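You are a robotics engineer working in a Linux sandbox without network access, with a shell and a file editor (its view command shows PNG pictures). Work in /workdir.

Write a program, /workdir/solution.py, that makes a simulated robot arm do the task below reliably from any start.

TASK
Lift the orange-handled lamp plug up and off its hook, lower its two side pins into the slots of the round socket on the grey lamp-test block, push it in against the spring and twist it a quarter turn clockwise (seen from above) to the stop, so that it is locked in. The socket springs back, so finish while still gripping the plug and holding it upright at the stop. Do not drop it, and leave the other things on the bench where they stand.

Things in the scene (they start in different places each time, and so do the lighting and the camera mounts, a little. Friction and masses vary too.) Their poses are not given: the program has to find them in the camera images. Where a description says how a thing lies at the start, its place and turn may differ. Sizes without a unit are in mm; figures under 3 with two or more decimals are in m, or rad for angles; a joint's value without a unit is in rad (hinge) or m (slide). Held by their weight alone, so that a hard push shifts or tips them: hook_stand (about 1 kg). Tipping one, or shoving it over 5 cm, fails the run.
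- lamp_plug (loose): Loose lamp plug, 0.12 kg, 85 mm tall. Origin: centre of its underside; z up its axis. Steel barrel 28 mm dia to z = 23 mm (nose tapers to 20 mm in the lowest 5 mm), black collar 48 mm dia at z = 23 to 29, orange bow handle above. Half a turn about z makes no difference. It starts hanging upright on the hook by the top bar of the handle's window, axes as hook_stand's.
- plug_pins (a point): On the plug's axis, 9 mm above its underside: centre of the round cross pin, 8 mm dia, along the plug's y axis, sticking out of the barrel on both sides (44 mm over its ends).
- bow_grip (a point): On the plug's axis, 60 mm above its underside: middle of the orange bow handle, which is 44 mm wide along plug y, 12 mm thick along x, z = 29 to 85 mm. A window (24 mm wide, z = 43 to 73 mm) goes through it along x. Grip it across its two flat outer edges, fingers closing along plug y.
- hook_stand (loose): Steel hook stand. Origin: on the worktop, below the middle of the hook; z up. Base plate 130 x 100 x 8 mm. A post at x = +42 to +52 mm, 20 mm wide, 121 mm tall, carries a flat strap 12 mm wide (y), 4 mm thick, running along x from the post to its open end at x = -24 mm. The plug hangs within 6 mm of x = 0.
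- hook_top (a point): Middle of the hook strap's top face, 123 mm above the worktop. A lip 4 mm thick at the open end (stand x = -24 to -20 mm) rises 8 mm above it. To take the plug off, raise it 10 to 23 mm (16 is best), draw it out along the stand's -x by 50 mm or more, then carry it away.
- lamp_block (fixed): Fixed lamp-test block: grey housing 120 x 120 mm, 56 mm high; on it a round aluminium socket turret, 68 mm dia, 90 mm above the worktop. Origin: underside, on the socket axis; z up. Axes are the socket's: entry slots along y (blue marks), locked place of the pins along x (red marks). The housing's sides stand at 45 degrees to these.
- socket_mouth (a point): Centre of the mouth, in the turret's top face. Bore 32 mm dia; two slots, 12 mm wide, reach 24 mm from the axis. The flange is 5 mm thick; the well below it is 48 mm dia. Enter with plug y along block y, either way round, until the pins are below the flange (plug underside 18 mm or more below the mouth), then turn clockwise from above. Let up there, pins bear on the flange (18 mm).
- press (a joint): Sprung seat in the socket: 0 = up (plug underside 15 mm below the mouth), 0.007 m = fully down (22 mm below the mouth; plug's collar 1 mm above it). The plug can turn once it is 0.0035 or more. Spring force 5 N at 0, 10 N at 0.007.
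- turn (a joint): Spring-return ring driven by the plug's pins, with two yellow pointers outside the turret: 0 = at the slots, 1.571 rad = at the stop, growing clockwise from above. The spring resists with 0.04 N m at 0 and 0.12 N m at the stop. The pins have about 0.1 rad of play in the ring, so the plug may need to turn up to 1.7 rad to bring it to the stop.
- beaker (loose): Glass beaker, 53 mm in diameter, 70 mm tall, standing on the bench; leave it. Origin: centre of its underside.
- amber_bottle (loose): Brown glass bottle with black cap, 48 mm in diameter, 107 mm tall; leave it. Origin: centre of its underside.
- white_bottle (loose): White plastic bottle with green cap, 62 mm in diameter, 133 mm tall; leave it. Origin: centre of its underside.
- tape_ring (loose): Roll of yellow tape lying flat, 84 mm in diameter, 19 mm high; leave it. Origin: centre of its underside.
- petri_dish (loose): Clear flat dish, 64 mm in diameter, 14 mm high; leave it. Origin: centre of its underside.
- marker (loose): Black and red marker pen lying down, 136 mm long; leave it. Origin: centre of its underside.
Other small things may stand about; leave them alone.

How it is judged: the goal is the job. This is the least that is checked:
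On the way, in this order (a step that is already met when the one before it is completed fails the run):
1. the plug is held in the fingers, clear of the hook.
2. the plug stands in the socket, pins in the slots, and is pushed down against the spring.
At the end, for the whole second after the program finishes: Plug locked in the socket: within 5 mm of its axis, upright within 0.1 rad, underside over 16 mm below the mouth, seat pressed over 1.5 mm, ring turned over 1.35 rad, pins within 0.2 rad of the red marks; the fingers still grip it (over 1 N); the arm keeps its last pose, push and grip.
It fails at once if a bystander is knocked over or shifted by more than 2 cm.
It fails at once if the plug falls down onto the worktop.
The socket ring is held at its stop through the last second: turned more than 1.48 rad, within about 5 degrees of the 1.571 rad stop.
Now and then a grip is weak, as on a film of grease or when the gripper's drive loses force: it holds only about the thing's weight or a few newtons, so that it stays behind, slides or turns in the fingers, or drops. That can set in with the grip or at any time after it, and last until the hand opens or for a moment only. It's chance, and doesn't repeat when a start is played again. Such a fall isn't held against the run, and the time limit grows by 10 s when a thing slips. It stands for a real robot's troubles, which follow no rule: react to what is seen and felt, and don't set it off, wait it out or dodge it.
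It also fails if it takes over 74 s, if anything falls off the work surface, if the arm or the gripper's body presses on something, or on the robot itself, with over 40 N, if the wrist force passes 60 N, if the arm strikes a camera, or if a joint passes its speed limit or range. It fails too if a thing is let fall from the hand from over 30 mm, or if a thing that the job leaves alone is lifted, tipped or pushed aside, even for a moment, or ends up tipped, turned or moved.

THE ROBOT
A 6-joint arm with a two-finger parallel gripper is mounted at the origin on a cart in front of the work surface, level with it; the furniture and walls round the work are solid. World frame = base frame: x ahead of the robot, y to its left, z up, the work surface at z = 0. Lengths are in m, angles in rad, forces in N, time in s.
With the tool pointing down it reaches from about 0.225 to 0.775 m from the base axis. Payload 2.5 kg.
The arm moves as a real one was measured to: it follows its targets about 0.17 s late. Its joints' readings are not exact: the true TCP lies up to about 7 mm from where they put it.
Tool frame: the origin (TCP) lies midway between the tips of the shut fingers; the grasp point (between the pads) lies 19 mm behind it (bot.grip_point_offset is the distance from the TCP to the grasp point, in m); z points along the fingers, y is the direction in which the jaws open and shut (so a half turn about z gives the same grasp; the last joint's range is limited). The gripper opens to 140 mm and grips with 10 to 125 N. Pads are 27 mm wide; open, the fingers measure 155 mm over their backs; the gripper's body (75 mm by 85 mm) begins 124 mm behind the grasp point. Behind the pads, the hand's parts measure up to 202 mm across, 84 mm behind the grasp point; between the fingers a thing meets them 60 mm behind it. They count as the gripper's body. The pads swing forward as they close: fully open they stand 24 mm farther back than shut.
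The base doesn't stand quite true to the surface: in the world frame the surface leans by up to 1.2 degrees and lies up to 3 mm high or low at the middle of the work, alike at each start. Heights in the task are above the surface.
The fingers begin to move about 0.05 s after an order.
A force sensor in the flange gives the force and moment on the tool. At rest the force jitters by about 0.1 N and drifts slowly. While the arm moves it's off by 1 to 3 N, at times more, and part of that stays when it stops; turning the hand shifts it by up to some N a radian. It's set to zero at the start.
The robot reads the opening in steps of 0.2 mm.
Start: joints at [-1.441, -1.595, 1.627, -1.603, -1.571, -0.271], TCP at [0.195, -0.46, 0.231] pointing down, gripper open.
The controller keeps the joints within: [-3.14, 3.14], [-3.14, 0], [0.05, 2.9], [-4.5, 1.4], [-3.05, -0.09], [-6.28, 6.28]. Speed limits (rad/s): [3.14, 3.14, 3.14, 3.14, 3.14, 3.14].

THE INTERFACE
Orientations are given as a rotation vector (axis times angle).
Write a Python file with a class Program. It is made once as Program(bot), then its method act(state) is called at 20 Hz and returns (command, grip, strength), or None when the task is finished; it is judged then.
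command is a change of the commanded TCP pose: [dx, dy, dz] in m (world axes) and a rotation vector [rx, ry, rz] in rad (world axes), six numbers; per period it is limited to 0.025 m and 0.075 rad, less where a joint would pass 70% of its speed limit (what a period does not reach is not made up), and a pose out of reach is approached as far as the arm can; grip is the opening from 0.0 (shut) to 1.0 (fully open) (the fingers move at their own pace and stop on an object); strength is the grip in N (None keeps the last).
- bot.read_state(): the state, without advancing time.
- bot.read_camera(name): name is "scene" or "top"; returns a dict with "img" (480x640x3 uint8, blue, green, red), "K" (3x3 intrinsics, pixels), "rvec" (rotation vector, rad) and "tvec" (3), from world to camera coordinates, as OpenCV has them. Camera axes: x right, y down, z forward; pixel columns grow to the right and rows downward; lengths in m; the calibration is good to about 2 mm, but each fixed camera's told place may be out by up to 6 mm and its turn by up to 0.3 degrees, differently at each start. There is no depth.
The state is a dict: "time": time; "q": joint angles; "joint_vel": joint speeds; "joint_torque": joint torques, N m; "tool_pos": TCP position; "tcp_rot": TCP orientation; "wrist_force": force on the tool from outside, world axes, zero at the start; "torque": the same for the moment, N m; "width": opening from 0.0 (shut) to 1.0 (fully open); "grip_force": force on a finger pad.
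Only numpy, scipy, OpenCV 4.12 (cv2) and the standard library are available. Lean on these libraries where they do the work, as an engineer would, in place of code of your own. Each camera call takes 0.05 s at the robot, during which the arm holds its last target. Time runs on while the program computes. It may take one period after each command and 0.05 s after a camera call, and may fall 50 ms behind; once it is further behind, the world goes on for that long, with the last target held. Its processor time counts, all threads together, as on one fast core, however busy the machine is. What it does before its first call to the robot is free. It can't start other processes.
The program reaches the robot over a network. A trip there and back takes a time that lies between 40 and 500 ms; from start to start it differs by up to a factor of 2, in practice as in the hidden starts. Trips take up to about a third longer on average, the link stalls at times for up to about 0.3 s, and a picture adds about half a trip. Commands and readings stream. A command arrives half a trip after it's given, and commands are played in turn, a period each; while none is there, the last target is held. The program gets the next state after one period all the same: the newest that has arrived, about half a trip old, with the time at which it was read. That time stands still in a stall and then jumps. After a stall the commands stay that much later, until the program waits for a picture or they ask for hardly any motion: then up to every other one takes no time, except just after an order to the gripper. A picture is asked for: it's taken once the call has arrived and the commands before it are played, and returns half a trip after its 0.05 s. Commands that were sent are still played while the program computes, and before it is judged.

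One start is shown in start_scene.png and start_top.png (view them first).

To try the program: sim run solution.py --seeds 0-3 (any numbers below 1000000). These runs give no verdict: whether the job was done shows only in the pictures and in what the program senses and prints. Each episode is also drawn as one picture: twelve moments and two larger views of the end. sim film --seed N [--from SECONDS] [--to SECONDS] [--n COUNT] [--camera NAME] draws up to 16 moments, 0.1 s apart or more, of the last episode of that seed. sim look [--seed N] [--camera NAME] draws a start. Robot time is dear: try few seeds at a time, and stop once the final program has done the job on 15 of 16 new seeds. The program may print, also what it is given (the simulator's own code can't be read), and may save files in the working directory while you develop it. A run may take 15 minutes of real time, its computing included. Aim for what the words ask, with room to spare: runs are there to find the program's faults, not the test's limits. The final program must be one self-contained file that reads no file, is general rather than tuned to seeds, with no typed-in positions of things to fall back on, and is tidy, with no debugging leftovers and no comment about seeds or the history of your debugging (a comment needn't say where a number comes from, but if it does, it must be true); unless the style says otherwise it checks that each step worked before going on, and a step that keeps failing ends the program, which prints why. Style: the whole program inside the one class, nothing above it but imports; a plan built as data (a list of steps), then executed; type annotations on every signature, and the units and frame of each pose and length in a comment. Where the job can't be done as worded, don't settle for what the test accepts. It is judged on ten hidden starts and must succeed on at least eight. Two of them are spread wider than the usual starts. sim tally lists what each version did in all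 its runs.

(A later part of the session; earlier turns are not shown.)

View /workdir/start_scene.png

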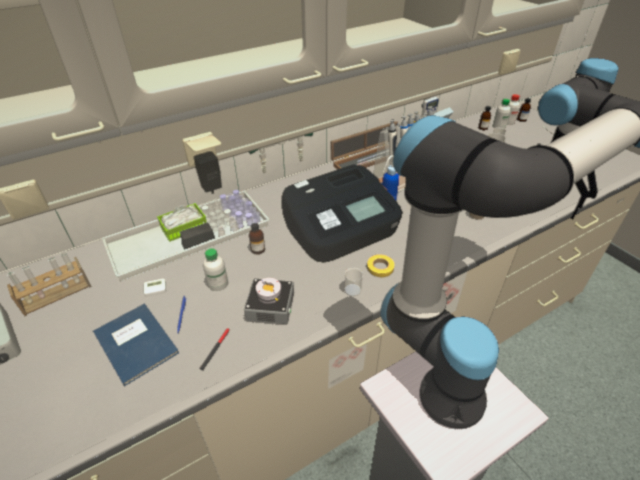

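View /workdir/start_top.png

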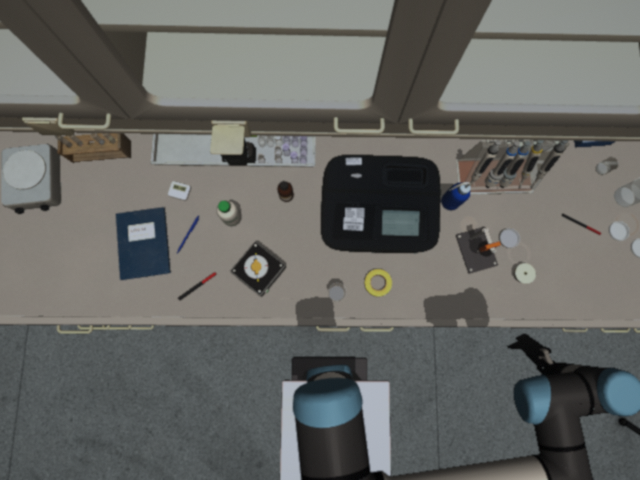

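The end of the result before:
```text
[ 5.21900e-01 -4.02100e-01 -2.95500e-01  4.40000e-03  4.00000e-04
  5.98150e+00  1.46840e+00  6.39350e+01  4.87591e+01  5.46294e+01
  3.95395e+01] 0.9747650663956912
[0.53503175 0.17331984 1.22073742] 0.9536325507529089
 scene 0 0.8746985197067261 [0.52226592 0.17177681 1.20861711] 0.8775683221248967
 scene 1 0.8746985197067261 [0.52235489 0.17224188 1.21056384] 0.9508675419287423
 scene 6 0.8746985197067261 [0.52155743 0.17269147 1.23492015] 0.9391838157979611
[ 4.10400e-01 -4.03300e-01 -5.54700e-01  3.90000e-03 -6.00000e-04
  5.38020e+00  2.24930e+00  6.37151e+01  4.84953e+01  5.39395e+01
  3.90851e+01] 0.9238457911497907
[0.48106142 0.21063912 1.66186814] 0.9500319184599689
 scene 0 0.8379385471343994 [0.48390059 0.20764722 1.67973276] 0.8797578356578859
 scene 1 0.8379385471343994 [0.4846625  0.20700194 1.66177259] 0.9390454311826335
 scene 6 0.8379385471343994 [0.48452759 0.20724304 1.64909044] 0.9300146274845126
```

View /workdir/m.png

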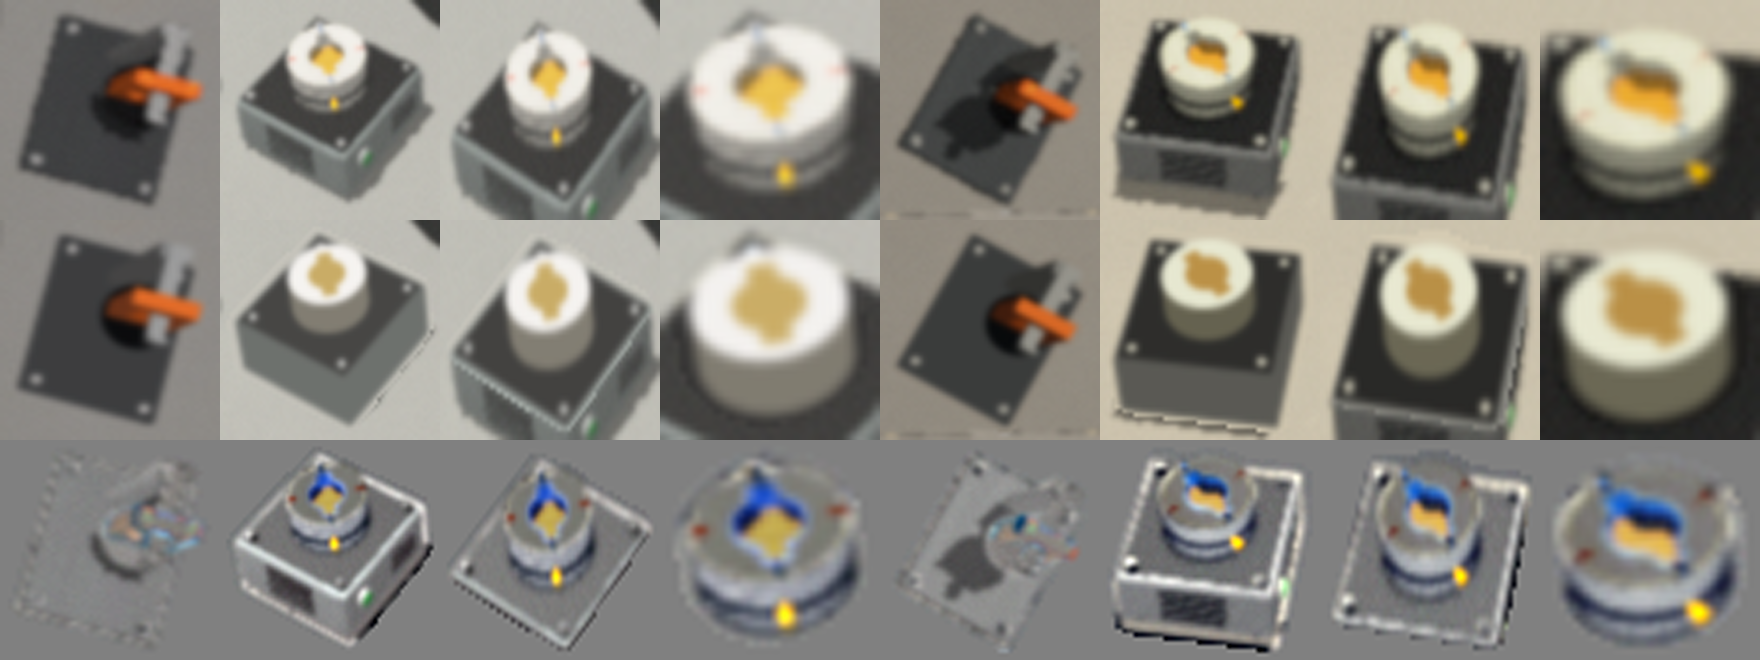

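```bash
cd /workdir; python3 -c "
import pickle,numpy as np
log,pics=pickle.load(open('data/explore.pkl','rb'))
for l in log[::2]:
    if l['tag'] in('lift','out') or 13.9<l['time']<18.9 and l['tag']=='carry': print(l['tag'],round(l['time'],2),(l['tool_pos']*1e3).round(1),l['wrist_force'].round(1),l['torque'].round(2))
"
```

```text
lift 10.43 [ 523.7 -403.5   98.3] [-4.5 -1.4  2.3] [-0.09  0.12  0.04]
lift 10.53 [ 523.7 -403.6   98.3] [-4.8 -1.4  2. ] [-0.11  0.12  0.04]
lift 10.62 [ 523.6 -403.4   98.4] [-5.  -1.2 -1.1] [-0.03  0.15  0.04]
lift 10.72 [ 523.5 -403.3   99.5] [-5.1 -1.5 -1.4] [-0.03  0.16  0.03]
lift 10.82 [ 523.5 -403.3  102. ] [-5.2 -1.7 -1.5] [-0.05  0.16  0.05]
lift 10.93 [ 523.5 -403.3  105.2] [-5.1 -1.4 -2. ] [-0.04  0.17  0.04]
lift 11.03 [ 523.6 -403.3  108.6] [-5.  -1.3 -1.3] [-0.04  0.16  0.04]
lift 11.12 [ 523.6 -403.4  111.4] [-5.2 -1.5 -1.5] [-0.05  0.18  0.03]
lift 11.22 [ 523.6 -403.4  113. ] [-5.  -1.3 -1.4] [-0.04  0.16  0.03]
lift 11.32 [ 523.6 -403.4  113.6] [-5.5 -1.2 -1.7] [-0.05  0.16  0.03]
lift 11.43 [ 523.6 -403.3  113.8] [-5.1 -1.3 -1.7] [-0.04  0.17  0.04]
out 11.53 [ 523.5 -403.3  113.8] [-5.3 -1.4 -1.7] [-0.05  0.17  0.04]
out 12.0 [ 523.6 -403.3  113.9] [-5.3 -1.1 -1.6] [-0.04  0.17  0.03]
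out 12.1 [ 523.5 -403.4  113.9] [-5.3 -1.5 -1.9] [-0.05  0.16  0.04]
out 12.2 [ 522.9 -403.2  113.9] [-4.8 -1.3 -1.5] [-0.04  0.14  0.04]
out 12.3 [ 521.4 -402.7  113.8] [-5.1 -1.  -1.7] [-0.04  0.14  0.04]
out 12.4 [ 518.7 -401.9  113.8] [-5.2 -1.1 -1.4] [-0.05  0.13  0.03]
out 12.5 [ 515.1 -400.9  113.9] [-4.3 -1.  -1.1] [-0.04  0.12  0.03]
out 12.6 [ 510.7 -399.6  113.9] [-4.2 -1.  -1. ] [-0.04  0.13  0.02]
out 12.7 [ 505.7 -398.1  113.9] [-4.6 -1.5 -1.4] [-0.04  0.14  0.04]
out 12.8 [ 500.2 -396.5  113.9] [-4.8 -0.9 -1.2] [-0.03  0.14  0.03]
out 12.9 [ 494.6 -394.9  113.9] [-4.9 -1.1 -1.3] [-0.05  0.15  0.04]
out 13.0 [ 489.  -393.2  113.9] [-4.6 -1.5 -1.3] [-0.04  0.16  0.03]
out 13.1 [ 483.5 -391.6  113.9] [-4.7 -0.8 -1.8] [-0.04  0.15  0.03]
out 13.2 [ 478.5 -390.2  113.9] [-4.9 -1.2 -0.9] [-0.03  0.17  0.03]
out 13.3 [ 474.1 -388.9  113.9] [-4.8 -1.6 -1.9] [-0.04  0.17  0.03]
out 13.4 [ 470.6 -387.8  113.9] [-5.2 -1.1 -1.3] [-0.03  0.19  0.03]
out 13.5 [ 468.1 -387.1  114. ] [-5.1 -1.1 -1.2] [-0.03  0.18  0.03]
out 13.6 [ 466.7 -386.7  113.9] [-5.1 -1.4 -1.3] [-0.03  0.18  0.03]
out 13.7 [ 466.2 -386.5  113.9] [-4.6 -1.4 -1.4] [-0.05  0.16  0.04]
out 13.8 [ 466.  -386.5  113.9] [-4.9 -1.5 -1.3] [-0.05  0.15  0.04]
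carry 14.38 [ 466.  -386.5  113.9] [-4.9 -1.3 -1.2] [-0.04  0.15  0.04]
carry 14.47 [ 465.9 -386.4  114.2] [-4.7 -1.4 -1.9] [-0.05  0.14  0.04]
carry 14.57 [ 465.8 -386.3  118.6] [-4.9 -1.4 -2.5] [-0.04  0.16  0.04]
carry 14.68 [ 465.9 -386.4  130.3] [-5.  -1.  -2.8] [-0.03  0.16  0.03]
carry 14.78 [ 466.1 -386.6  148.4] [-4.7 -1.4 -1.4] [-0.03  0.16  0.03]
carry 14.88 [ 466.2 -386.8  170. ] [-4.9 -1.8 -2.2] [-0.04  0.15  0.03]
carry 14.97 [ 466.3 -386.9  191.4] [-5.4 -0.8 -1.1] [-0.04  0.16  0.05]
carry 15.07 [ 466.3 -386.9  208.8] [-5.3 -1.   0.1] [-0.03  0.17  0.04]
carry 15.18 [ 466.3 -386.7  218.8] [-5.  -1.1 -0.2] [-0.05  0.16  0.03]
carry 15.28 [ 466.2 -385.5  222.3] [-4.9 -1.8 -1.4] [-0.09  0.16  0.04]
carry 15.38 [ 466.5 -382.3  223.3] [-5.  -2.2 -1.4] [-0.12  0.16  0.04]
carry 15.47 [ 467.2 -376.6  223.6] [-5.3 -2.1 -1.4] [-0.11  0.19  0.04]
carry 15.57 [ 468.2 -368.7  223.7] [-5.4 -2.6 -0.8] [-0.1   0.17  0.03]
carry 15.68 [ 469.5 -358.5  223.6] [-4.7 -2.2 -1.2] [-0.12  0.19  0.03]
carry 15.78 [ 471.  -346.1  223.6] [-5.5 -1.8 -1.6] [-0.1   0.19  0.05]
carry 15.88 [ 472.8 -331.8  223.5] [-5.4 -2.4 -1.3] [-0.12  0.19  0.04]
carry 15.97 [ 474.8 -315.7  223.4] [-6.  -1.9 -1.6] [-0.11  0.19  0.04]
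carry 16.07 [ 477.  -298.   223.3] [-5.7 -2.9 -0.9] [-0.12  0.18  0.04]
carry 16.18 [ 479.4 -278.8  223.2] [-6.4 -3.1 -1. ] [-0.12  0.2   0.05]
carry 16.27 [ 482.  -258.3  223. ] [-6.1 -3.7 -1.6] [-0.13  0.2   0.05]
carry 16.38 [ 484.7 -236.8  222.9] [-7.  -4.3 -1.6] [-0.13  0.2   0.06]
carry 16.48 [ 487.5 -214.3  222.7] [-6.9 -3.4 -1.4] [-0.13  0.2   0.06]
carry 16.57 [ 490.3 -191.   222.6] [-7.3 -4.3 -1.5] [-0.14  0.22  0.07]
carry 16.68 [ 493.3 -167.2  222.4] [-7.2 -3.9 -0.7] [-0.16  0.23  0.06]
carry 16.77 [ 496.3 -143.   222.2] [-7.6 -4.6 -0.9] [-0.18  0.21  0.08]
carry 16.88 [ 499.3 -118.5  222. ] [-6.7 -5.2 -1. ] [-0.16  0.21  0.08]
carry 16.98 [502.3 -93.9 221.8] [-7.6 -5.5 -1.3] [-0.18  0.23  0.08]
carry 17.07 [505.3 -69.4 221.7] [-6.7 -6.2 -0.8] [-0.17  0.21  0.09]
carry 17.18 [508.2 -45.2 221.5] [-7.3 -5.9 -0.9] [-0.2   0.22  0.08]
carry 17.27 [511.1 -21.3 221.3] [-6.7 -6.6 -1.1] [-0.2  0.2  0.1]
carry 17.38 [513.9   1.9 221.2] [-7.2 -7.2 -2.1] [-0.21  0.22  0.1 ]
carry 17.48 [516.6  24.3 220.9] [-6.4 -6.3 -2.2] [-0.22  0.21  0.1 ]
carry 17.57 [519.2  45.8 220.8] [-7.4 -6.9 -2. ] [-0.23  0.21  0.1 ]
carry 17.68 [521.7  66.2 220.7] [-7.4 -7.1 -1.5] [-0.22  0.2   0.11]
carry 17.77 [524.   85.3 220.6] [-6.8 -7.8 -1.6] [-0.23  0.18  0.1 ]
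carry 17.88 [526.1 102.9 220.4] [-6.2 -7.9 -1.8] [-0.23  0.19  0.11]
carry 17.98 [528.  118.9 220.3] [-7.1 -8.  -0.8] [-0.24  0.2   0.11]
carry 18.07 [529.7 133.2 220.2] [-6.3 -8.2 -1.2] [-0.25  0.17  0.11]
carry 18.18 [531.1 145.5 220.1] [-6.3 -9.1 -1.9] [-0.24  0.17  0.12]
carry 18.27 [532.3 155.6 220. ] [-6.1 -9.1 -1.4] [-0.24  0.16  0.12]
carry 18.38 [533.2 163.4 220. ] [-6.  -8.6 -0.7] [-0.24  0.18  0.11]
carry 18.48 [533.8 168.8 219.9] [-5.8 -9.  -1.5] [-0.23  0.16  0.11]
carry 18.57 [534.2 171.6 219.9] [-6.2 -9.2 -0.9] [-0.26  0.17  0.11]
carry 18.68 [534.3 172.6 219.9] [-6.  -9.3 -1.4] [-0.29  0.17  0.11]
carry 18.77 [534.3 172.9 219.9] [-6.4 -9.5 -1.5] [-0.29  0.17  0.12]
carry 18.88 [534.3 173.  219.9] [-6.3 -9.6 -1.6] [-0.31  0.18  0.11]
```

```bash
cd /workdir; cat > solution.py <<'E'
from collections import Counter, deque
from typing import Any, Callable, Iterator, NamedTuple, Optional, Sequence

import cv2
import numpy as np
from scipy.optimize import least_squares
from scipy.spatial.transform import Rotation


class Program:
    """Takes the lamp plug off its hook and locks it in the bayonet socket.

    The top camera finds the stand and the block. Cameras and arm disagree by more than the
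    socket's clearance, so the held plug is then measured against the socket: its height by
    touching the flange, its place by the scene camera, which sees both.

    Lengths are in m, angles in rad, forces in N, times in s and poses in the world frame, unless
    a comment says otherwise. The tool always points down. Its `yaw` is the heading of the x axis
    of the plug it holds, anticlockwise from world x; the jaws close across that heading.
    """

    class Step(NamedTuple):
        """One entry of the plan; `action` yields once per control period."""
        name: str
        action: Callable[[], Iterator[None]]

    class Part(NamedTuple):
        """A convex prism of a model: names of its side and top colours, and its corners."""
        side: str
        top: str
        corners: np.ndarray  # m, lower outline then upper, in the model's or the world's frame

    class Fault(Exception):
        """A failed check; `remedy` names the entry of `remedies` to go on with, if any helps."""

        def __init__(self, reason: str, remedy: Optional[str] = None) -> None:
            super().__init__(reason)
            self.remedy = remedy

    PERIOD = 0.05           # s
    TRIES = 3               # failures of one step that end the program
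    UP = np.array([0.0, 0.0, 1.0])

    # Sizes of the things, m.
    HANG_Z = 0.050          # underside of the hanging plug above the worktop
    PLUG_HEIGHT = 0.085
    HANDLE_Z = 0.057        # middle of the handle above the plug's underside
    HANDLE_WIDTH = 0.044
    MOUTH_Z = 0.090         # socket mouth above the worktop
    FLANGE_RADIUS = 0.025   # from the socket's axis to the middle of its flange
    SEAT_DEPTH = 0.015      # plug's underside below the mouth, seat up
    FULL_DEPTH = 0.022      # the same, seat fully down

    # The arm and the hand.
    STROKE = 0.140          # m, full opening
    GRIP_FORCE = 70.0       # N
    GRASP_Z = 0.063         # m, grasp point above the plug's underside
    TRAVEL_Z = 0.220        # m, TCP height at which the plug clears the bottles
    STIFFNESS = 12e3        # N/m, of the arm pressing down
    LEAD = 0.0021           # m, most a pressing target runs ahead of the arm; bounds the force

    # Rough colours (blue, green, red) of the models' faces; the first is the background.
    COLOURS = {
        "bench": (140, 140, 140), "housing": (95, 100, 95), "rim": (120, 125, 120),
        "lid": (28, 28, 28), "screw": (170, 170, 170), "turret foot": (90, 90, 90),
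        "turret": (150, 150, 150), "flange": (210, 210, 210), "seat": (55, 150, 195),
        "plate": (65, 65, 65), "post": (55, 55, 55), "strap": (165, 165, 165),
        "black": (22, 22, 22), "handle": (20, 60, 135), "sill": (30, 85, 180),
        "bar": (35, 105, 220),
    }
    BLUR = 0.85             # px, of the cameras
    REDNESS = np.array([[0.0], [-1.0], [1.0]])  # red minus green: zero for all grey and black

    def __init__(self, bot: Any) -> None:
        cv2.setNumThreads(1)
        self.bot = bot
        self.build_models()

        step = self.Step
        fetch = [step("find plug", self.find_plug), step("reach", self.reach),
                 step("grip", self.grip), step("unhook", self.unhook), step("carry", self.carry)]
        enter = [step("touch flange", self.touch_flange), step("gauge plug", self.gauge_plug),
                 step("line up", self.line_up)]
        lock = [step("press", self.press), step("turn", self.turn), step("hold", self.hold)]
        self.plan = [step("find socket", self.find_socket), *fetch, *enter, *lock]
        # What takes the place of the rest of the plan after a fault.
        self.remedies = {
            "start again": self.plan,
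            "fetch again": [step("stand clear", self.stand_clear), *fetch, *enter, *lock],
            "aim again": [step("back out", self.back_out), *enter, *lock],
            "grip again": [step("regrip", self.regrip), *lock],
        }
        self.runner = self.execute()

        self.state = bot.read_state()
        self.readings = deque(maxlen=3)         # latest forces (N) and moments (N m), world axes
        # The commanded pose is that of a point carried by the hand: at the TCP's height and
        # `offset` from it. With the plug's offset known, the hand turns about the plug's axis.
        self.point = np.array(self.state["tool_pos"])   # m, world
        self.offset = np.zeros(3)                       # m, plug axes
        self.yaw = self.heading()                       # rad
        self.sent = np.r_[self.point, 0.0, 0.0, self.yaw]   # TCP pose commanded so far: m, rad
        self.home = self.point.copy()           # m, world; from here the arm hides nothing
        self.opening = self.STROKE              # m
        self.holding = False
        self.grasp_height = self.GRASP_Z - bot.grip_point_offset    # m, TCP above plug underside

        # What the steps find out.
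        self.backdrop = {}                      # scene view of the bench without the arm
        self.block = np.zeros(3)                # x, y (m), yaw (rad), world, by the top camera
        self.block_in_scene = np.zeros(2)       # x, y (m), world, by the scene camera
        self.plug = np.zeros(3)                 # x, y (m), yaw (rad) on the hook, world
        self.socket = np.zeros(2)               # x, y (m) of its axis, world, as the arm has it
        self.touch_z = 0.0                      # m, TCP height with the plug's underside at the mouth
        self.slot_yaw = 0.0                     # rad, yaw at which the pins pass the slots
        self.pitch = 0.0                        # rad, lean of the plug in the fingers about its y
        self.zero = np.zeros(6)                 # sensor reading without load: N, N m, world axes
        self.bias = np.zeros(3)                 # N, plug axes: the part that turns with the hand

    # ------------------------------------------------------------------ running the plan

    def act(self, state: dict) -> Optional[tuple[np.ndarray, float, float]]:
        """Advance the plan by one period and command the change in the TCP's pose."""
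        self.state = state
        self.readings.append(np.r_[state["wrist_force"], state["torque"]])
        try:
            next(self.runner)
        except StopIteration:
            return None
        pose = np.r_[self.point - self.turned(self.offset, self.yaw), 0.0, 0.0, self.yaw]
        command, self.sent = pose - self.sent, pose
        return command, self.opening / self.STROKE, self.GRIP_FORCE

    def execute(self) -> Iterator[None]:
        """Run the steps in turn; after a fault go on with its remedy, or give up."""
        queue, failures = deque(self.plan), Counter()
        while queue:
            step = queue.popleft()
            try:
                yield from step.action()
            except self.Fault as fault:
                failures[step.name] += 1
                print(f"{self.state['time']:.1f} s: '{step.name}' failed: {fault}")
                if fault.remedy is None or failures[step.name] >= self.TRIES:
                    print("giving up")
                    return
                queue = deque(self.remedies[fault.remedy])
        print(f"{self.state['time']:.1f} s: the plug is locked in and held at the stop")

    # ------------------------------------------------------------------ the steps

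    def find_socket(self) -> Iterator[None]:
        """Locate the block with each camera."""
        yield
        self.backdrop = self.bot.read_camera("scene")
        top = self.bot.read_camera("top")
        steps = (0.001, 0.001, 0.02)  # m, m, rad
        score, pose = self.search(top, self.block_at, self.MOUTH_Z, np.pi)
        self.block, _ = self.fit(top, self.block_at, pose, steps, skip=1)
        scene_score, pose = self.match(self.backdrop, self.block_at, self.block, self.MOUTH_Z, 12)
        if min(score, scene_score) < 0.6:
            raise self.Fault("the lamp-test block is not to be seen", "start again")
        self.block_in_scene = self.fit(self.backdrop, self.block_at, pose, steps, skip=1)[0][:2]

    def find_plug(self) -> Iterator[None]:
        """Locate the stand, then the plug on its hook."""
        yield
        top = self.bot.read_camera("top")
        score, pose = self.search(top, self.stand_at, self.HANG_Z + self.PLUG_HEIGHT, 2 * np.pi)
        if score < 0.6:
            raise self.Fault("no plug is to be seen on the hook", "fetch again")
        stand, _ = self.fit(top, self.stand_at, pose, (0.001, 0.001, 0.02))
        place, quality = self.fit(top, lambda xy: self.stand_at(stand, xy), stand[:2],
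                                  (0.001, 0.001), mix=self.REDNESS)
        if quality < 0.6:
            raise self.Fault("the plug's handle is not to be seen on the hook", "fetch again")
        self.plug = np.r_[place, stand[2]]

    def reach(self) -> Iterator[None]:
        """Bring the open fingers down on both sides of the handle."""
        self.opening = self.HANDLE_WIDTH + 0.040
        yaw = self.nearest(self.plug[2], self.yaw)
        yield from self.move(np.r_[self.plug[:2], self.HANG_Z + self.PLUG_HEIGHT + 0.035], yaw)
        yield from self.settle()
        self.tare()
        for _ in self.move(np.r_[self.plug[:2], self.HANG_Z + self.grasp_height], speed=0.08):
            if self.load()[2] > 8.0:
                raise self.Fault("the fingers came down on something", "fetch again")
            yield
        yield from self.settle()

    def grip(self) -> Iterator[None]:
        """Close slowly, giving way sideways so as not to lean on the stand."""
        self.tare()
        across = self.turned([0.0, 1.0, 0.0], self.yaw)
        openings = self.HANDLE_WIDTH + np.linspace(0.020, -0.004, 24)
        for self.opening in np.r_[openings, np.zeros(16)]:
            self.give_way(across * (self.load()[:3] @ across), ease=0.0015)
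            yield
        if abs(self.width() - self.HANDLE_WIDTH) > 0.005 or self.grip_is_weak():
            raise self.Fault(f"no firm grip: {1000 * self.width():.0f} mm, "
                             f"{self.state['grip_force']:.0f} N", "fetch again")
        self.holding = True

    def unhook(self) -> Iterator[None]:
        """Raise the plug and draw it out over the lip; if it snags or slips, hang it back."""
        hanging = self.point.copy()
        outward = self.turned([-1.0, 0.0, 0.0], self.plug[2])
        raised = hanging + 0.016 * self.UP
        try:
            yield from self.move(raised, speed=0.04)
            yield from self.settle()
            self.tare()
            for _ in self.move(raised + 0.058 * outward, speed=0.04):
                if self.load()[:3] @ outward < -3.0:
                    raise self.Fault("the plug snags on the hook")
                yield
            yield from self.settle()
        except self.Fault as fault:
            self.holding = False
            if self.width() > self.HANDLE_WIDTH / 2:
                yield from self.move(raised, speed=0.04)
                yield from self.move(hanging + 0.004 * self.UP, speed=0.04)
                yield from self.settle()
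            raise self.Fault(str(fault), "fetch again") from fault

    def carry(self) -> Iterator[None]:
        """Take the plug over to the block, its handle facing the scene camera."""
        yield from self.move(np.r_[self.point[:2], self.TRAVEL_Z])
        yield from self.move(np.r_[self.block[:2], self.TRAVEL_Z], self.facing_yaw())
        self.touch_z = self.MOUTH_Z + self.grasp_height

    def touch_flange(self) -> Iterator[None]:
        """Learn the height of the mouth by setting the plug's nose on the flange beside it."""
        yield from self.move(np.r_[self.point[:2], self.touch_z + 0.028], self.facing_yaw())
        yield from self.settle()
        seen = self.see_held_plug()[:2]
        self.socket = self.point[:2] + self.block_in_scene - seen
        aside = self.turned([self.FLANGE_RADIUS, 0.0, 0.0], self.block[2])[:2]
        spot = min(self.socket + aside, self.socket - aside, key=np.linalg.norm)
        yield from self.move(np.r_[spot, self.touch_z + 0.018])
        yield from self.settle()
        self.tare()
        while self.load()[2] < 2.5:
            if self.depth() > 0.018:
                raise self.Fault("the flange was not felt", "aim again")
            self.bear_down()
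            yield
        self.touch_z = self.state["tool_pos"][2]
        yield from self.move(np.r_[spot, self.touch_z + 0.010])

    def gauge_plug(self) -> Iterator[None]:
        """View the plug from both faces: the mean gives the hand's axis, the rest its offset."""
        yield from self.move(np.r_[self.socket, self.touch_z + 0.010])
        views, forces = [], []
        for yaw in (self.yaw, self.yaw + (np.pi if self.yaw < self.plug[2] + 1.0 else -np.pi)):
            yield from self.move(self.point, yaw)
            yield from self.settle()
            forces.append(np.mean(self.readings, axis=0)[:3])
            views.append(self.see_held_plug())
        mean, half = (views[1] + views[0]) / 2, (views[1] - views[0]) / 2
        self.bias = self.turned((forces[1] - forces[0]) / 2 * [1, 1, 0], -self.yaw)
        self.socket = self.point[:2] + self.block_in_scene - mean[:2]
        self.pitch = mean[2]
        nose = self.turned([*half[:2], 0.0], -self.yaw) - [self.HANDLE_Z * np.sin(self.pitch), 0, 0]
        self.set_offset(nose)

    def line_up(self) -> Iterator[None]:
        """Hold the plug just over the mouth, pins over the slots."""
        self.slot_yaw = self.nearest(self.block[2], self.yaw)
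        yield from self.move(np.r_[self.socket, self.touch_z + 0.003], self.slot_yaw)
        yield from self.settle()

    def press(self) -> Iterator[None]:
        """Push in until the seat bottoms, then ease off to where the pins turn freely."""
        self.tare()
        blocked = 0.0  # s
        while self.load()[2] < 16.0 or self.depth() < self.SEAT_DEPTH + 0.001:
            blocked += self.PERIOD * (self.load()[2] > 10.0)
            if blocked > 3.0:
                raise self.Fault(f"the plug jams {1000 * self.depth():.0f} mm in", "aim again")
            if self.depth() > self.FULL_DEPTH + 0.004:
                raise self.Fault("the plug slides in the fingers", "grip again")
            if self.depth() > self.SEAT_DEPTH and self.grip_is_weak():
                raise self.Fault("the grip has lost its force", "grip again")
            if self.depth() > self.SEAT_DEPTH and abs(self.pitch) > 0.05:
                raise self.Fault("the plug leans in the fingers", "grip again")
            self.bear_down()
            self.give_way(self.load()[:3] * [1, 1, 0])
            yield
        self.touch_z = self.state["tool_pos"][2] + self.FULL_DEPTH
        self.socket = self.point[:2].copy()
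        sag = 9.0 / self.STIFFNESS  # m, under the spring's force
        yield from self.move(np.r_[self.socket, self.touch_z - self.FULL_DEPTH + 0.0017 - sag])
        yield from self.wait(0.3)

    def turn(self) -> Iterator[None]:
        """Turn clockwise about the plug's axis, the last part slowly, until the stop is felt."""
        while self.load()[5] < 0.45:
            if self.grip_is_weak() or self.angle() > 1.82:
                raise self.Fault("the plug turns in the fingers", "grip again")
            rate, lead = (0.7, 0.35) if self.slot_yaw - self.yaw < 1.5 else (0.12, 0.05)  # rad/s, rad
            limit = self.slot_yaw - self.angle() - lead
            self.yaw = min(self.yaw, max(self.yaw - rate * self.PERIOD, limit))
            self.give_way(self.load()[:3] * [1, 1, 0])
            yield
        if self.angle() < 1.5:
            raise self.Fault(f"the plug sticks at {self.angle():.2f} rad", "grip again")

    def hold(self) -> Iterator[None]:
        """Keep a light moment against the stop and see that it stays."""
        yield from self.wait(1.5)
        if self.grip_is_weak() or self.load()[5] < 0.25:
            raise self.Fault("the plug does not stay at the stop", "grip again")

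    def stand_clear(self) -> Iterator[None]:
        """Let go of the handle and take the arm out of the top camera's view."""
        self.holding = False
        self.opening = self.HANDLE_WIDTH + 0.040
        yield from self.wait(0.5)
        yield from self.move(np.r_[self.point[:2], self.home[2]])
        yield from self.move(self.home)
        yield from self.settle()

    def back_out(self) -> Iterator[None]:
        """Lift the plug clear of the socket."""
        yield from self.move(np.r_[self.point[:2], self.touch_z + 0.028], speed=0.05)
        self.set_offset(np.zeros(3))

    def regrip(self) -> Iterator[None]:
        """Stand the plug on the seat, pins in the slots, open the hand and grip it afresh."""
        self.holding = False
        yield from self.move(self.point, self.slot_yaw, rate=0.8)
        yield from self.settle()
        self.opening = self.HANDLE_WIDTH + 0.022
        yield from self.wait(0.6)
        self.set_offset(np.zeros(3))
        nominal = self.MOUTH_Z + self.grasp_height
        self.touch_z = float(np.clip(self.touch_z, nominal - 0.004, nominal + 0.012))
        yield from self.move(np.r_[self.socket, self.touch_z - self.SEAT_DEPTH], speed=0.05)
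        yield from self.settle()
        self.tare()
        self.opening, self.pitch = 0.0, 0.0
        yield from self.wait(0.7)
        if abs(self.width() - self.HANDLE_WIDTH) > 0.005 or self.grip_is_weak():
            raise self.Fault("no firm grip on the plug in the socket", "grip again")
        self.holding = True

    # ------------------------------------------------------------------ moving and feeling

    def move(self, point: np.ndarray, yaw: Optional[float] = None, speed: float = 0.35,
             rate: float = 1.4) -> Iterator[None]:
        """Go straight to `point` (m, world) and `yaw` (rad), within `speed` (m/s), `rate` (rad/s)."""
        start = np.r_[self.point, self.yaw]
        way = np.r_[point, self.yaw if yaw is None else yaw] - start
        ramp = 7  # periods
        cruise = max(np.linalg.norm(way[:3]) / speed, abs(way[3]) / rate) / self.PERIOD
        pace = np.convolve(np.ones(int(cruise) + 1), np.ones(ramp))
        for share in np.cumsum(pace) / pace.sum():
            self.point, self.yaw = start[:3] + share * way[:3], start[3] + share * way[3]
            yield from self.wait(self.PERIOD)

    def wait(self, seconds: float) -> Iterator[None]:
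        """Let time pass, seeing to it that a held plug is still there."""
        for _ in range(round(seconds / self.PERIOD)):
            yield
            if self.holding and self.width() < self.HANDLE_WIDTH / 2:
                raise self.Fault("the plug has left the fingers")

    def settle(self) -> Iterator[None]:
        """Wait, for 1.5 s at most, until the arm has caught up with its target."""
        for _ in range(30):
            yield from self.wait(self.PERIOD)
            if (np.linalg.norm(self.state["tool_pos"] - self.sent[:3]) < 0.0005
                    and abs(self.heading(self.yaw) - self.yaw) < 0.005):
                break
        yield from self.wait(0.15)

    def bear_down(self) -> None:
        """Lower the target by one period's worth, but no more than LEAD below the arm."""
        self.point[2] = max(self.point[2] - 0.006 * self.PERIOD, self.state["tool_pos"][2] - self.LEAD)

    def give_way(self, force: np.ndarray, ease: float = 0.0002) -> None:
        """Shift the target along `force` (N, world) by `ease` m/s for each N beyond the noise."""
        size = np.linalg.norm(force)
        if size > 1.5:
            self.point = self.point + force / size * min(size - 1.5, 12.0) * ease * self.PERIOD

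    def set_offset(self, offset: np.ndarray) -> None:
        """Steer the point at `offset` (m, plug axes) from the TCP, without moving the hand."""
        self.point = self.point + self.turned(offset - self.offset, self.yaw)
        self.offset = offset

    def tare(self) -> None:
        """Take the present reading of the force sensor as no load."""
        self.zero = self.zero + self.load()

    def load(self) -> np.ndarray:
        """Force (N) and moment (N m) on the tool since the last tare, world axes."""
        bias = np.r_[self.turned(self.bias, self.heading()), 0.0, 0.0, 0.0]
        return np.mean(self.readings, axis=0) - bias - self.zero

    def heading(self, near: float = 0.0) -> float:
        """The hand's measured yaw (rad), within half a turn of `near`."""
        axis = Rotation.from_rotvec(self.state["tcp_rot"]).as_matrix()[:, 0]
        return self.nearest(np.arctan2(axis[1], axis[0]), near, 2 * np.pi)

    def angle(self) -> float:
        """How far the hand has turned clockwise from the slots (rad)."""
        return self.slot_yaw - self.heading(self.yaw)

    def depth(self) -> float:
        """How far the plug's underside is below the mouth (m)."""
        return self.touch_z - self.state["tool_pos"][2]

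    def width(self) -> float:
        """The measured opening (m)."""
        return self.state["width"] * self.STROKE

    def grip_is_weak(self) -> bool:
        """Whether the pads press far less than they were told to."""
        return self.state["grip_force"] < 0.3 * self.GRIP_FORCE

    def facing_yaw(self) -> float:
        """The nearest yaw (rad) at which the handle over the block faces the scene camera."""
        sight = self.camera_place(self.backdrop)[:2] - self.block[:2]
        return self.nearest(np.arctan2(sight[1], sight[0]), self.yaw)

    @staticmethod
    def nearest(angle: float, near: float, period: float = np.pi) -> float:
        """`angle` plus the multiple of `period` that brings it closest to `near` (all rad)."""
        return angle + period * round((near - angle) / period)

    @staticmethod
    def turned(vector: Sequence[float], yaw: float) -> np.ndarray:
        """`vector` turned about z by `yaw` (rad)."""
        return Rotation.from_rotvec([0.0, 0.0, yaw]).apply(vector)

    # ------------------------------------------------------------------ models of the things

    def build_models(self) -> None:
        """List each thing's parts from the bottom up; sizes in mm, in the thing's own frame."""

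        def box(x0: float, x1: float, y0: float, y1: float) -> np.ndarray:
            return np.array([[x0, y0], [x1, y0], [x1, y1], [x0, y1]])

        def ring(radius: float, corners: int = 24) -> np.ndarray:
            angles = np.linspace(0.0, 2 * np.pi, corners, endpoint=False)
            return radius * np.c_[np.cos(angles), np.sin(angles)]

        def prism(side: str, top: str, outline: np.ndarray, z0: float, z1: float) -> "Program.Part":
            layers = [np.c_[outline, np.full(len(outline), z)] for z in (z0, z1)]
            return self.Part(side, top, np.vstack(layers) / 1000)

        self.block_parts = [
            prism("housing", "rim", ring(84, 4), 0, 56), prism("lid", "lid", ring(79, 4), 56, 57),
            *[prism("screw", "screw", ring(3.5, 8) + at, 57, 58) for at in ring(68.5, 4)],
            prism("turret foot", "flange", ring(34), 57, 74),
            prism("turret", "flange", ring(34), 74, 90), prism("seat", "seat", ring(16), 90, 90),
            prism("seat", "seat", box(-6, 6, -24, 24), 90, 90)]
        self.stand_parts = [
            prism("plate", "plate", box(-59, 69, -49, 49), 0, 8),
            *[prism("screw", "screw", ring(3.5, 8) + at, 8, 10) for at in box(-50, 60, -40, 40)],
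            prism("post", "strap", box(42, 52, -10, 10), 8, 121)]
        self.strap_parts = [prism("post", "strap", box(-24, 52, -6, 6), 119, 123),
                            prism("post", "strap", box(-24, -20, -6, 6), 123, 131)]
        self.plug_parts = [
            prism("black", "black", ring(24), 23, 29),
            prism("handle", "sill", box(-6, 6, -22, 22), 29, 43),
            prism("handle", "handle", box(-6, 6, -22, -12), 43, 73),
            prism("handle", "handle", box(-6, 6, 12, 22), 43, 73),
            prism("handle", "bar", box(-6, 6, -22, 22), 73, 85)]
        self.pad_parts = [prism("black", "black", box(-13.5, 13.5, y, y + 8), 48, 110)
                          for y in (-30, 22)]

    def placed(self, parts: list[Part], origin: Sequence[float], yaw: float,
               pitch: float = 0.0) -> list[Part]:
        """`parts` in the world, their frame at `origin` (m) with this yaw and pitch (rad)."""
        matrix = Rotation.from_euler("ZY", [yaw, pitch]).as_matrix()
        return [part._replace(corners=part.corners @ matrix.T + origin) for part in parts]

    def block_at(self, pose: np.ndarray) -> list[Part]:
        """The block at x, y (m), yaw (rad), world."""
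        return self.placed(self.block_parts, [*pose[:2], 0.0], pose[2])

    def stand_at(self, pose: np.ndarray, plug_xy: Optional[np.ndarray] = None) -> list[Part]:
        """The stand at x, y (m), yaw (rad), with the plug hanging at `plug_xy` (m), world."""
        origin = [*pose[:2], 0.0]
        hung = [*(pose[:2] if plug_xy is None else plug_xy), self.HANG_Z]
        *body, bar = self.placed(self.plug_parts, hung, pose[2])
        return [*self.placed(self.stand_parts, origin, pose[2]), *body,
                *self.placed(self.strap_parts, origin, pose[2]), bar]

    # ------------------------------------------------------------------ seeing

    def see_held_plug(self) -> np.ndarray:
        """x, y (m, world, by the scene camera) of the handle's middle, and the plug's pitch (rad)."""
        view = self.bot.read_camera("scene")
        height = self.MOUTH_Z - self.depth() + self.HANDLE_Z

        def model(pose: np.ndarray) -> list["Program.Part"]:
            axis = self.turned([np.sin(pose[2]), 0.0, np.cos(pose[2])], self.yaw)
            underside = np.r_[pose[:2], height] - self.HANDLE_Z * axis
            return self.placed(self.pad_parts + self.plug_parts, underside, self.yaw, pose[2])

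        _, pose = self.match(view, model, np.r_[self.point[:2], 0.0], height, 14, self.REDNESS)
        pose, quality = self.fit(view, model, pose, (0.001, 0.001, 0.05), skip=len(self.pad_parts),
                                 mix=self.REDNESS, backdrop=self.backdrop["img"])
        if quality < 0.8:
            raise self.Fault("the plug is not to be seen in the hand", "aim again")
        return pose

    def search(self, view: dict, model: Callable, height: float,
               span: float) -> tuple[float, np.ndarray]:
        """Try `model`, at yaws over `span` (rad), on each warm-coloured spot within the arm's reach.

        `height` (m) is that of the model's orange or yellow part. Returns the best correlation
        and its pose: x, y (m), yaw (rad), world.
        """
        smooth = cv2.GaussianBlur(view["img"].astype(np.float32), (0, 0), 1.5)
        warmth = smooth[..., 2] - smooth[..., 0]
        peaks = (warmth == cv2.dilate(warmth, np.ones((21, 21)))) & (warmth > np.median(warmth) + 25)
        spots = [self.unproject(view, pixel, height) for pixel in np.argwhere(peaks)[:, ::-1]]
        best = (-1.0, np.zeros(3))
        for x, y, _ in spots:
            if x > 0.0 and 0.225 < np.hypot(x, y) < 0.8:
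                for yaw in np.arange(-span / 2, span / 2, np.pi / 10):
                    trial = self.match(view, model, np.array([x, y, yaw]), height, 4)
                    best = max(best, trial, key=lambda result: result[0])
        return best

    def match(self, view: dict, model: Callable, pose: np.ndarray, height: float, reach: int,
              mix: np.ndarray = np.eye(3)) -> tuple[float, np.ndarray]:
        """Slide a drawing of `model` at `pose` by up to `reach` px; return correlation and pose.

        `height` (m) is that of the plane it slides in; `mix` turns colours into what is compared.
        """
        parts = model(pose)
        corner, size = self.window(view, parts, 1)
        drawing = self.draw(view, parts, corner, size, np.array(list(self.COLOURS.values())), 2)
        patch = self.crop(view["img"], corner - reach, size + 2 * reach)
        scores = cv2.matchTemplate(np.float32(patch @ mix), np.float32(drawing @ mix),
                                   cv2.TM_CCOEFF_NORMED)
        _, score, _, at = cv2.minMaxLoc(scores)
        pixel = self.project(view, np.array([[*pose[:2], height]]))[0] + at - reach
        return score, np.r_[self.unproject(view, pixel, height)[:2], pose[2:]]

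    def fit(self, view: dict, model: Callable, pose: np.ndarray, steps: Sequence[float],
            skip: int = 0, mix: np.ndarray = np.eye(3),
            backdrop: Optional[np.ndarray] = None) -> tuple[np.ndarray, float]:
        """Refine `pose` until the drawing of `model` fits the picture; colours are fitted too.

        `steps` are small changes of the pose, in its units. Only pixels on the parts after the
        first `skip` count. Returns the pose and the share of the variance that it explains.
        """
        parts = model(pose)
        corner, size = self.window(view, parts[skip:], 3)
        used = {name for part in parts for name in (part.side, part.top)} | {"bench"}
        palette = 255 * np.eye(len(self.COLOURS))[:, [name in used for name in self.COLOURS]]
        near = self.draw(view, parts[skip:], corner, size, palette[:, :1], 2)[..., 0] < 252
        seen = self.crop(view["img"], corner, size)[near] @ mix
        behind = None if backdrop is None else self.crop(backdrop, corner, size)[near] @ mix

        def misfit(change: np.ndarray) -> np.ndarray:
            cover = self.draw(view, model(pose + change * steps), corner, size, palette, 6)[near] / 255
            if behind is not None:
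                cover = np.c_[cover, cover[:, :1] * behind]
            gram = cover.T @ cover + 0.01 * np.eye(cover.shape[1])
            return (cover @ np.linalg.solve(gram, cover.T @ seen) - seen).ravel()

        def slopes(change: np.ndarray) -> np.ndarray:
            return np.transpose([misfit(change + e) - misfit(change - e) for e in np.eye(len(pose))]) / 2

        result = least_squares(misfit, np.zeros(len(pose)), slopes, loss="soft_l1", f_scale=6.0,
                               ftol=1e-4, max_nfev=14)
        return pose + result.x * steps, 1 - np.var(result.fun) / np.var(seen - seen.mean(axis=0))

    def draw(self, view: dict, parts: list[Part], corner: np.ndarray, size: np.ndarray,
             palette: np.ndarray, fineness: int) -> np.ndarray:
        """Draw `parts` as the camera would see them in the window at `corner` of `size` (px).

        `palette` has a row for each entry of COLOURS; `fineness` is the oversampling.
        """
        names = list(self.COLOURS)
        labels = np.zeros(size[::-1] * fineness, np.uint8)
        for part in parts:
            pixels = (self.project(view, part.corners) - corner + 0.5) * fineness - 0.5
            fixed = np.rint(16 * pixels).astype(np.int32)
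            cv2.fillConvexPoly(labels, cv2.convexHull(fixed), names.index(part.side), shift=4)
            cv2.fillConvexPoly(labels, fixed[len(fixed) // 2:], names.index(part.top), shift=4)
        tables = np.zeros((palette.shape[1], 256), np.uint8)
        tables[:, :len(names)] = palette.T
        layers = [cv2.resize(cv2.LUT(labels, table), tuple(size), interpolation=cv2.INTER_AREA)
                  for table in tables]
        return np.atleast_3d(cv2.GaussianBlur(np.float32(np.dstack(layers)), (0, 0), self.BLUR))

    def window(self, view: dict, parts: list[Part], margin: int) -> tuple[np.ndarray, np.ndarray]:
        """Corner and size (px) of the picture's window round `parts`, with `margin` px to spare."""
        pixels = self.project(view, np.vstack([part.corners for part in parts]))
        box = np.array(cv2.boundingRect(np.float32(pixels)))
        return box[:2] - margin, box[2:] + 2 * margin

    @staticmethod
    def crop(image: np.ndarray, corner: np.ndarray, size: np.ndarray) -> np.ndarray:
        """The window at `corner` of `size` (px), padded where it leaves the picture."""
        return cv2.getRectSubPix(image, tuple(size), tuple(corner + (size - 1) / 2))

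    @staticmethod
    def project(view: dict, points: np.ndarray) -> np.ndarray:
        """Pixels of `points` (m, world)."""
        rays = (points @ cv2.Rodrigues(view["rvec"])[0].T + view["tvec"]) @ view["K"].T
        return rays[:, :2] / rays[:, 2:]

    def unproject(self, view: dict, pixel: np.ndarray, height: float) -> np.ndarray:
        """The point (m, world) at `height` (m) that is seen at `pixel`."""
        eye = self.camera_place(view)
        ray = cv2.Rodrigues(view["rvec"])[0].T @ np.linalg.solve(view["K"], [*pixel, 1.0])
        return eye + ray * (height - eye[2]) / ray[2]

    @staticmethod
    def camera_place(view: dict) -> np.ndarray:
        """Where the camera stands (m, world)."""
        return -cv2.Rodrigues(view["rvec"])[0].T @ view["tvec"]
E
cat > dev/off.py <<'E'
import sys,pickle,time,cv2,numpy as np
sys.path.insert(0,'.'); from solution import Program
d=pickle.load(open('data/grab_0.pkl','rb'))
class Bot:
    grip_point_offset=.0188
    def read_state(s): return d['st']
    def read_camera(s,n): return s.v[n]
b=Bot(); p=Program(b); np.set_printoptions(precision=4,suppress=True,linewidth=200)
def run(g):
    t=time.process_time(); list(g); return round(time.process_time()-t,2)
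if __name__=='__main__':
    b.v={k:d[k][0] for k in('top','scene')}
    print(run(p.find_socket()),p.block,p.block_in_scene,run(p.find_plug()),p.plug)
    log,pics=pickle.load(open('data/explore.pkl','rb'))
    for n,t,sc,st in pics:
        if n in('hover165b','side b'):
            b.v={'scene':sc}; p.state=st; p.point=st['tool_pos']; p.yaw=p.heading(); p.touch_z=.1446; t=time.process_time()
            print(n,p.yaw,p.point,p.see_held_plug(),time.process_time()-t)
    D=[]
    for sd in range(24):
        view=dict(d['top'][0],img=cv2.imread(f'looks/top_{sd}.png')); b.v={'top':view}
        t=run(p.find_plug()); sc,pose=p.search(view,p.block_at,.09,np.pi); print(sd,t,p.plug,round(sc,2),pose)
        parts=p.placed(p.plug_parts,[*p.plug[:2],.05],p.plug[2]); c=p.project(view,parts[-1].corners[4:]); o=c.mean(0).astype(int)-15
        im=cv2.resize(view['img'][o[1]:o[1]+30,o[0]:o[0]+30],None,fx=8,fy=8,interpolation=cv2.INTER_CUBIC); cv2.polylines(im,[np.int32((c-o+.5)*8)],1,(0,255,0)); D.append(im)
    cv2.imwrite('m.png',np.vstack([np.hstack(D[i*8:i*8+8]) for i in range(3)]))
E
python3 dev/off.py
```

View /workdir/m.png

```text
1.54 [0.5351 0.1735 1.2216] [0.522  0.1723] 2.05 [ 0.5266 -0.4018 -0.297 ]
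hover165b -0.3549960169664932 [0.5343 0.173  0.1649] [ 0.5291  0.1686 -0.0234] 0.14979098899999954
side b -0.35500801829359185 [0.5343 0.263  0.1649] [ 0.5295  0.2584 -0.0334] 0.12390002999999972
0 3.1 [ 0.5266 -0.4018 -0.2975] 0.93 [0.5338 0.1723 1.2566]
1 3.14 [ 0.4546 -0.393  -0.55  ] 0.92 [ 0.5104  0.2294 -1.5708]
2 2.92 [ 0.5293 -0.3693 -0.3896] 0.87 [0.4386 0.1447 1.2566]
3 3.77 [ 0.5404 -0.3693 -0.0214] 0.95 [ 0.4642  0.2167 -1.5708]
4 2.66 [ 0.5327 -0.45    0.0665] 0.92 [ 0.5307  0.3081 -1.5708]
5 2.77 [ 0.4361 -0.32   -0.1558] 0.9 [0.4727 0.2886 1.2566]
6 2.67 [ 0.472  -0.4339 -0.2517] 0.87 [ 0.6256  0.2943 -1.2566]
7 2.25 [ 0.4822 -0.2532  0.0296] 0.93 [ 0.4986  0.3212 -1.5708]
8 3.12 [ 0.4359 -0.3301  0.2839] 0.89 [ 0.5543  0.222  -1.5708]
9 2.73 [ 0.4708 -0.3886  0.059 ] 0.92 [ 0.4872  0.2087 -1.5708]
10 3.6 [ 0.4621 -0.2084  0.2265] 0.96 [0.4412 0.2988 1.2566]
11 2.71 [ 0.3866 -0.3252 -0.2161] 0.88 [ 0.5957  0.1998 -1.5708]
12 3.09 [ 0.4505 -0.2528 -0.3921] 0.96 [ 0.4899  0.3467 -1.5708]
13 3.14 [ 0.438  -0.2822 -0.1608] 0.96 [ 0.5367  0.1666 -1.2566]
14 3.82 [ 0.4747 -0.3947 -0.7255] 0.96 [ 0.4785  0.2515 -1.2566]
15 2.65 [ 0.4193 -0.3238 -0.227 ] 0.93 [ 0.5161  0.2844 -1.2566]
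16 2.65 [ 0.4927 -0.3233 -0.2372] 0.92 [ 0.4586  0.1565 -1.5708]
17 2.13 [ 0.4599 -0.4726 -0.5965] 0.93 [ 0.525   0.1981 -1.5708]
18 3.32 [ 0.444  -0.3365 -0.6457] 0.92 [ 0.4584  0.268  -1.2566]
19 2.41 [ 0.5217 -0.3402 -0.2392] 0.95 [ 0.5279  0.2184 -1.5708]
20 3.49 [ 0.5451 -0.393  -0.2238] 0.83 [0.5719 0.2836 1.2566]
21 2.63 [ 0.5032 -0.3969 -0.4646] 0.88 [ 0.5749  0.2168 -1.5708]
22 2.99 [ 0.4304 -0.4083  0.0162] 0.95 [0.5018 0.1515 1.2566]
23 2.71 [ 0.5326 -0.3621 -0.3893] 0.87 [ 0.4526  0.2649 -1.2566]
```

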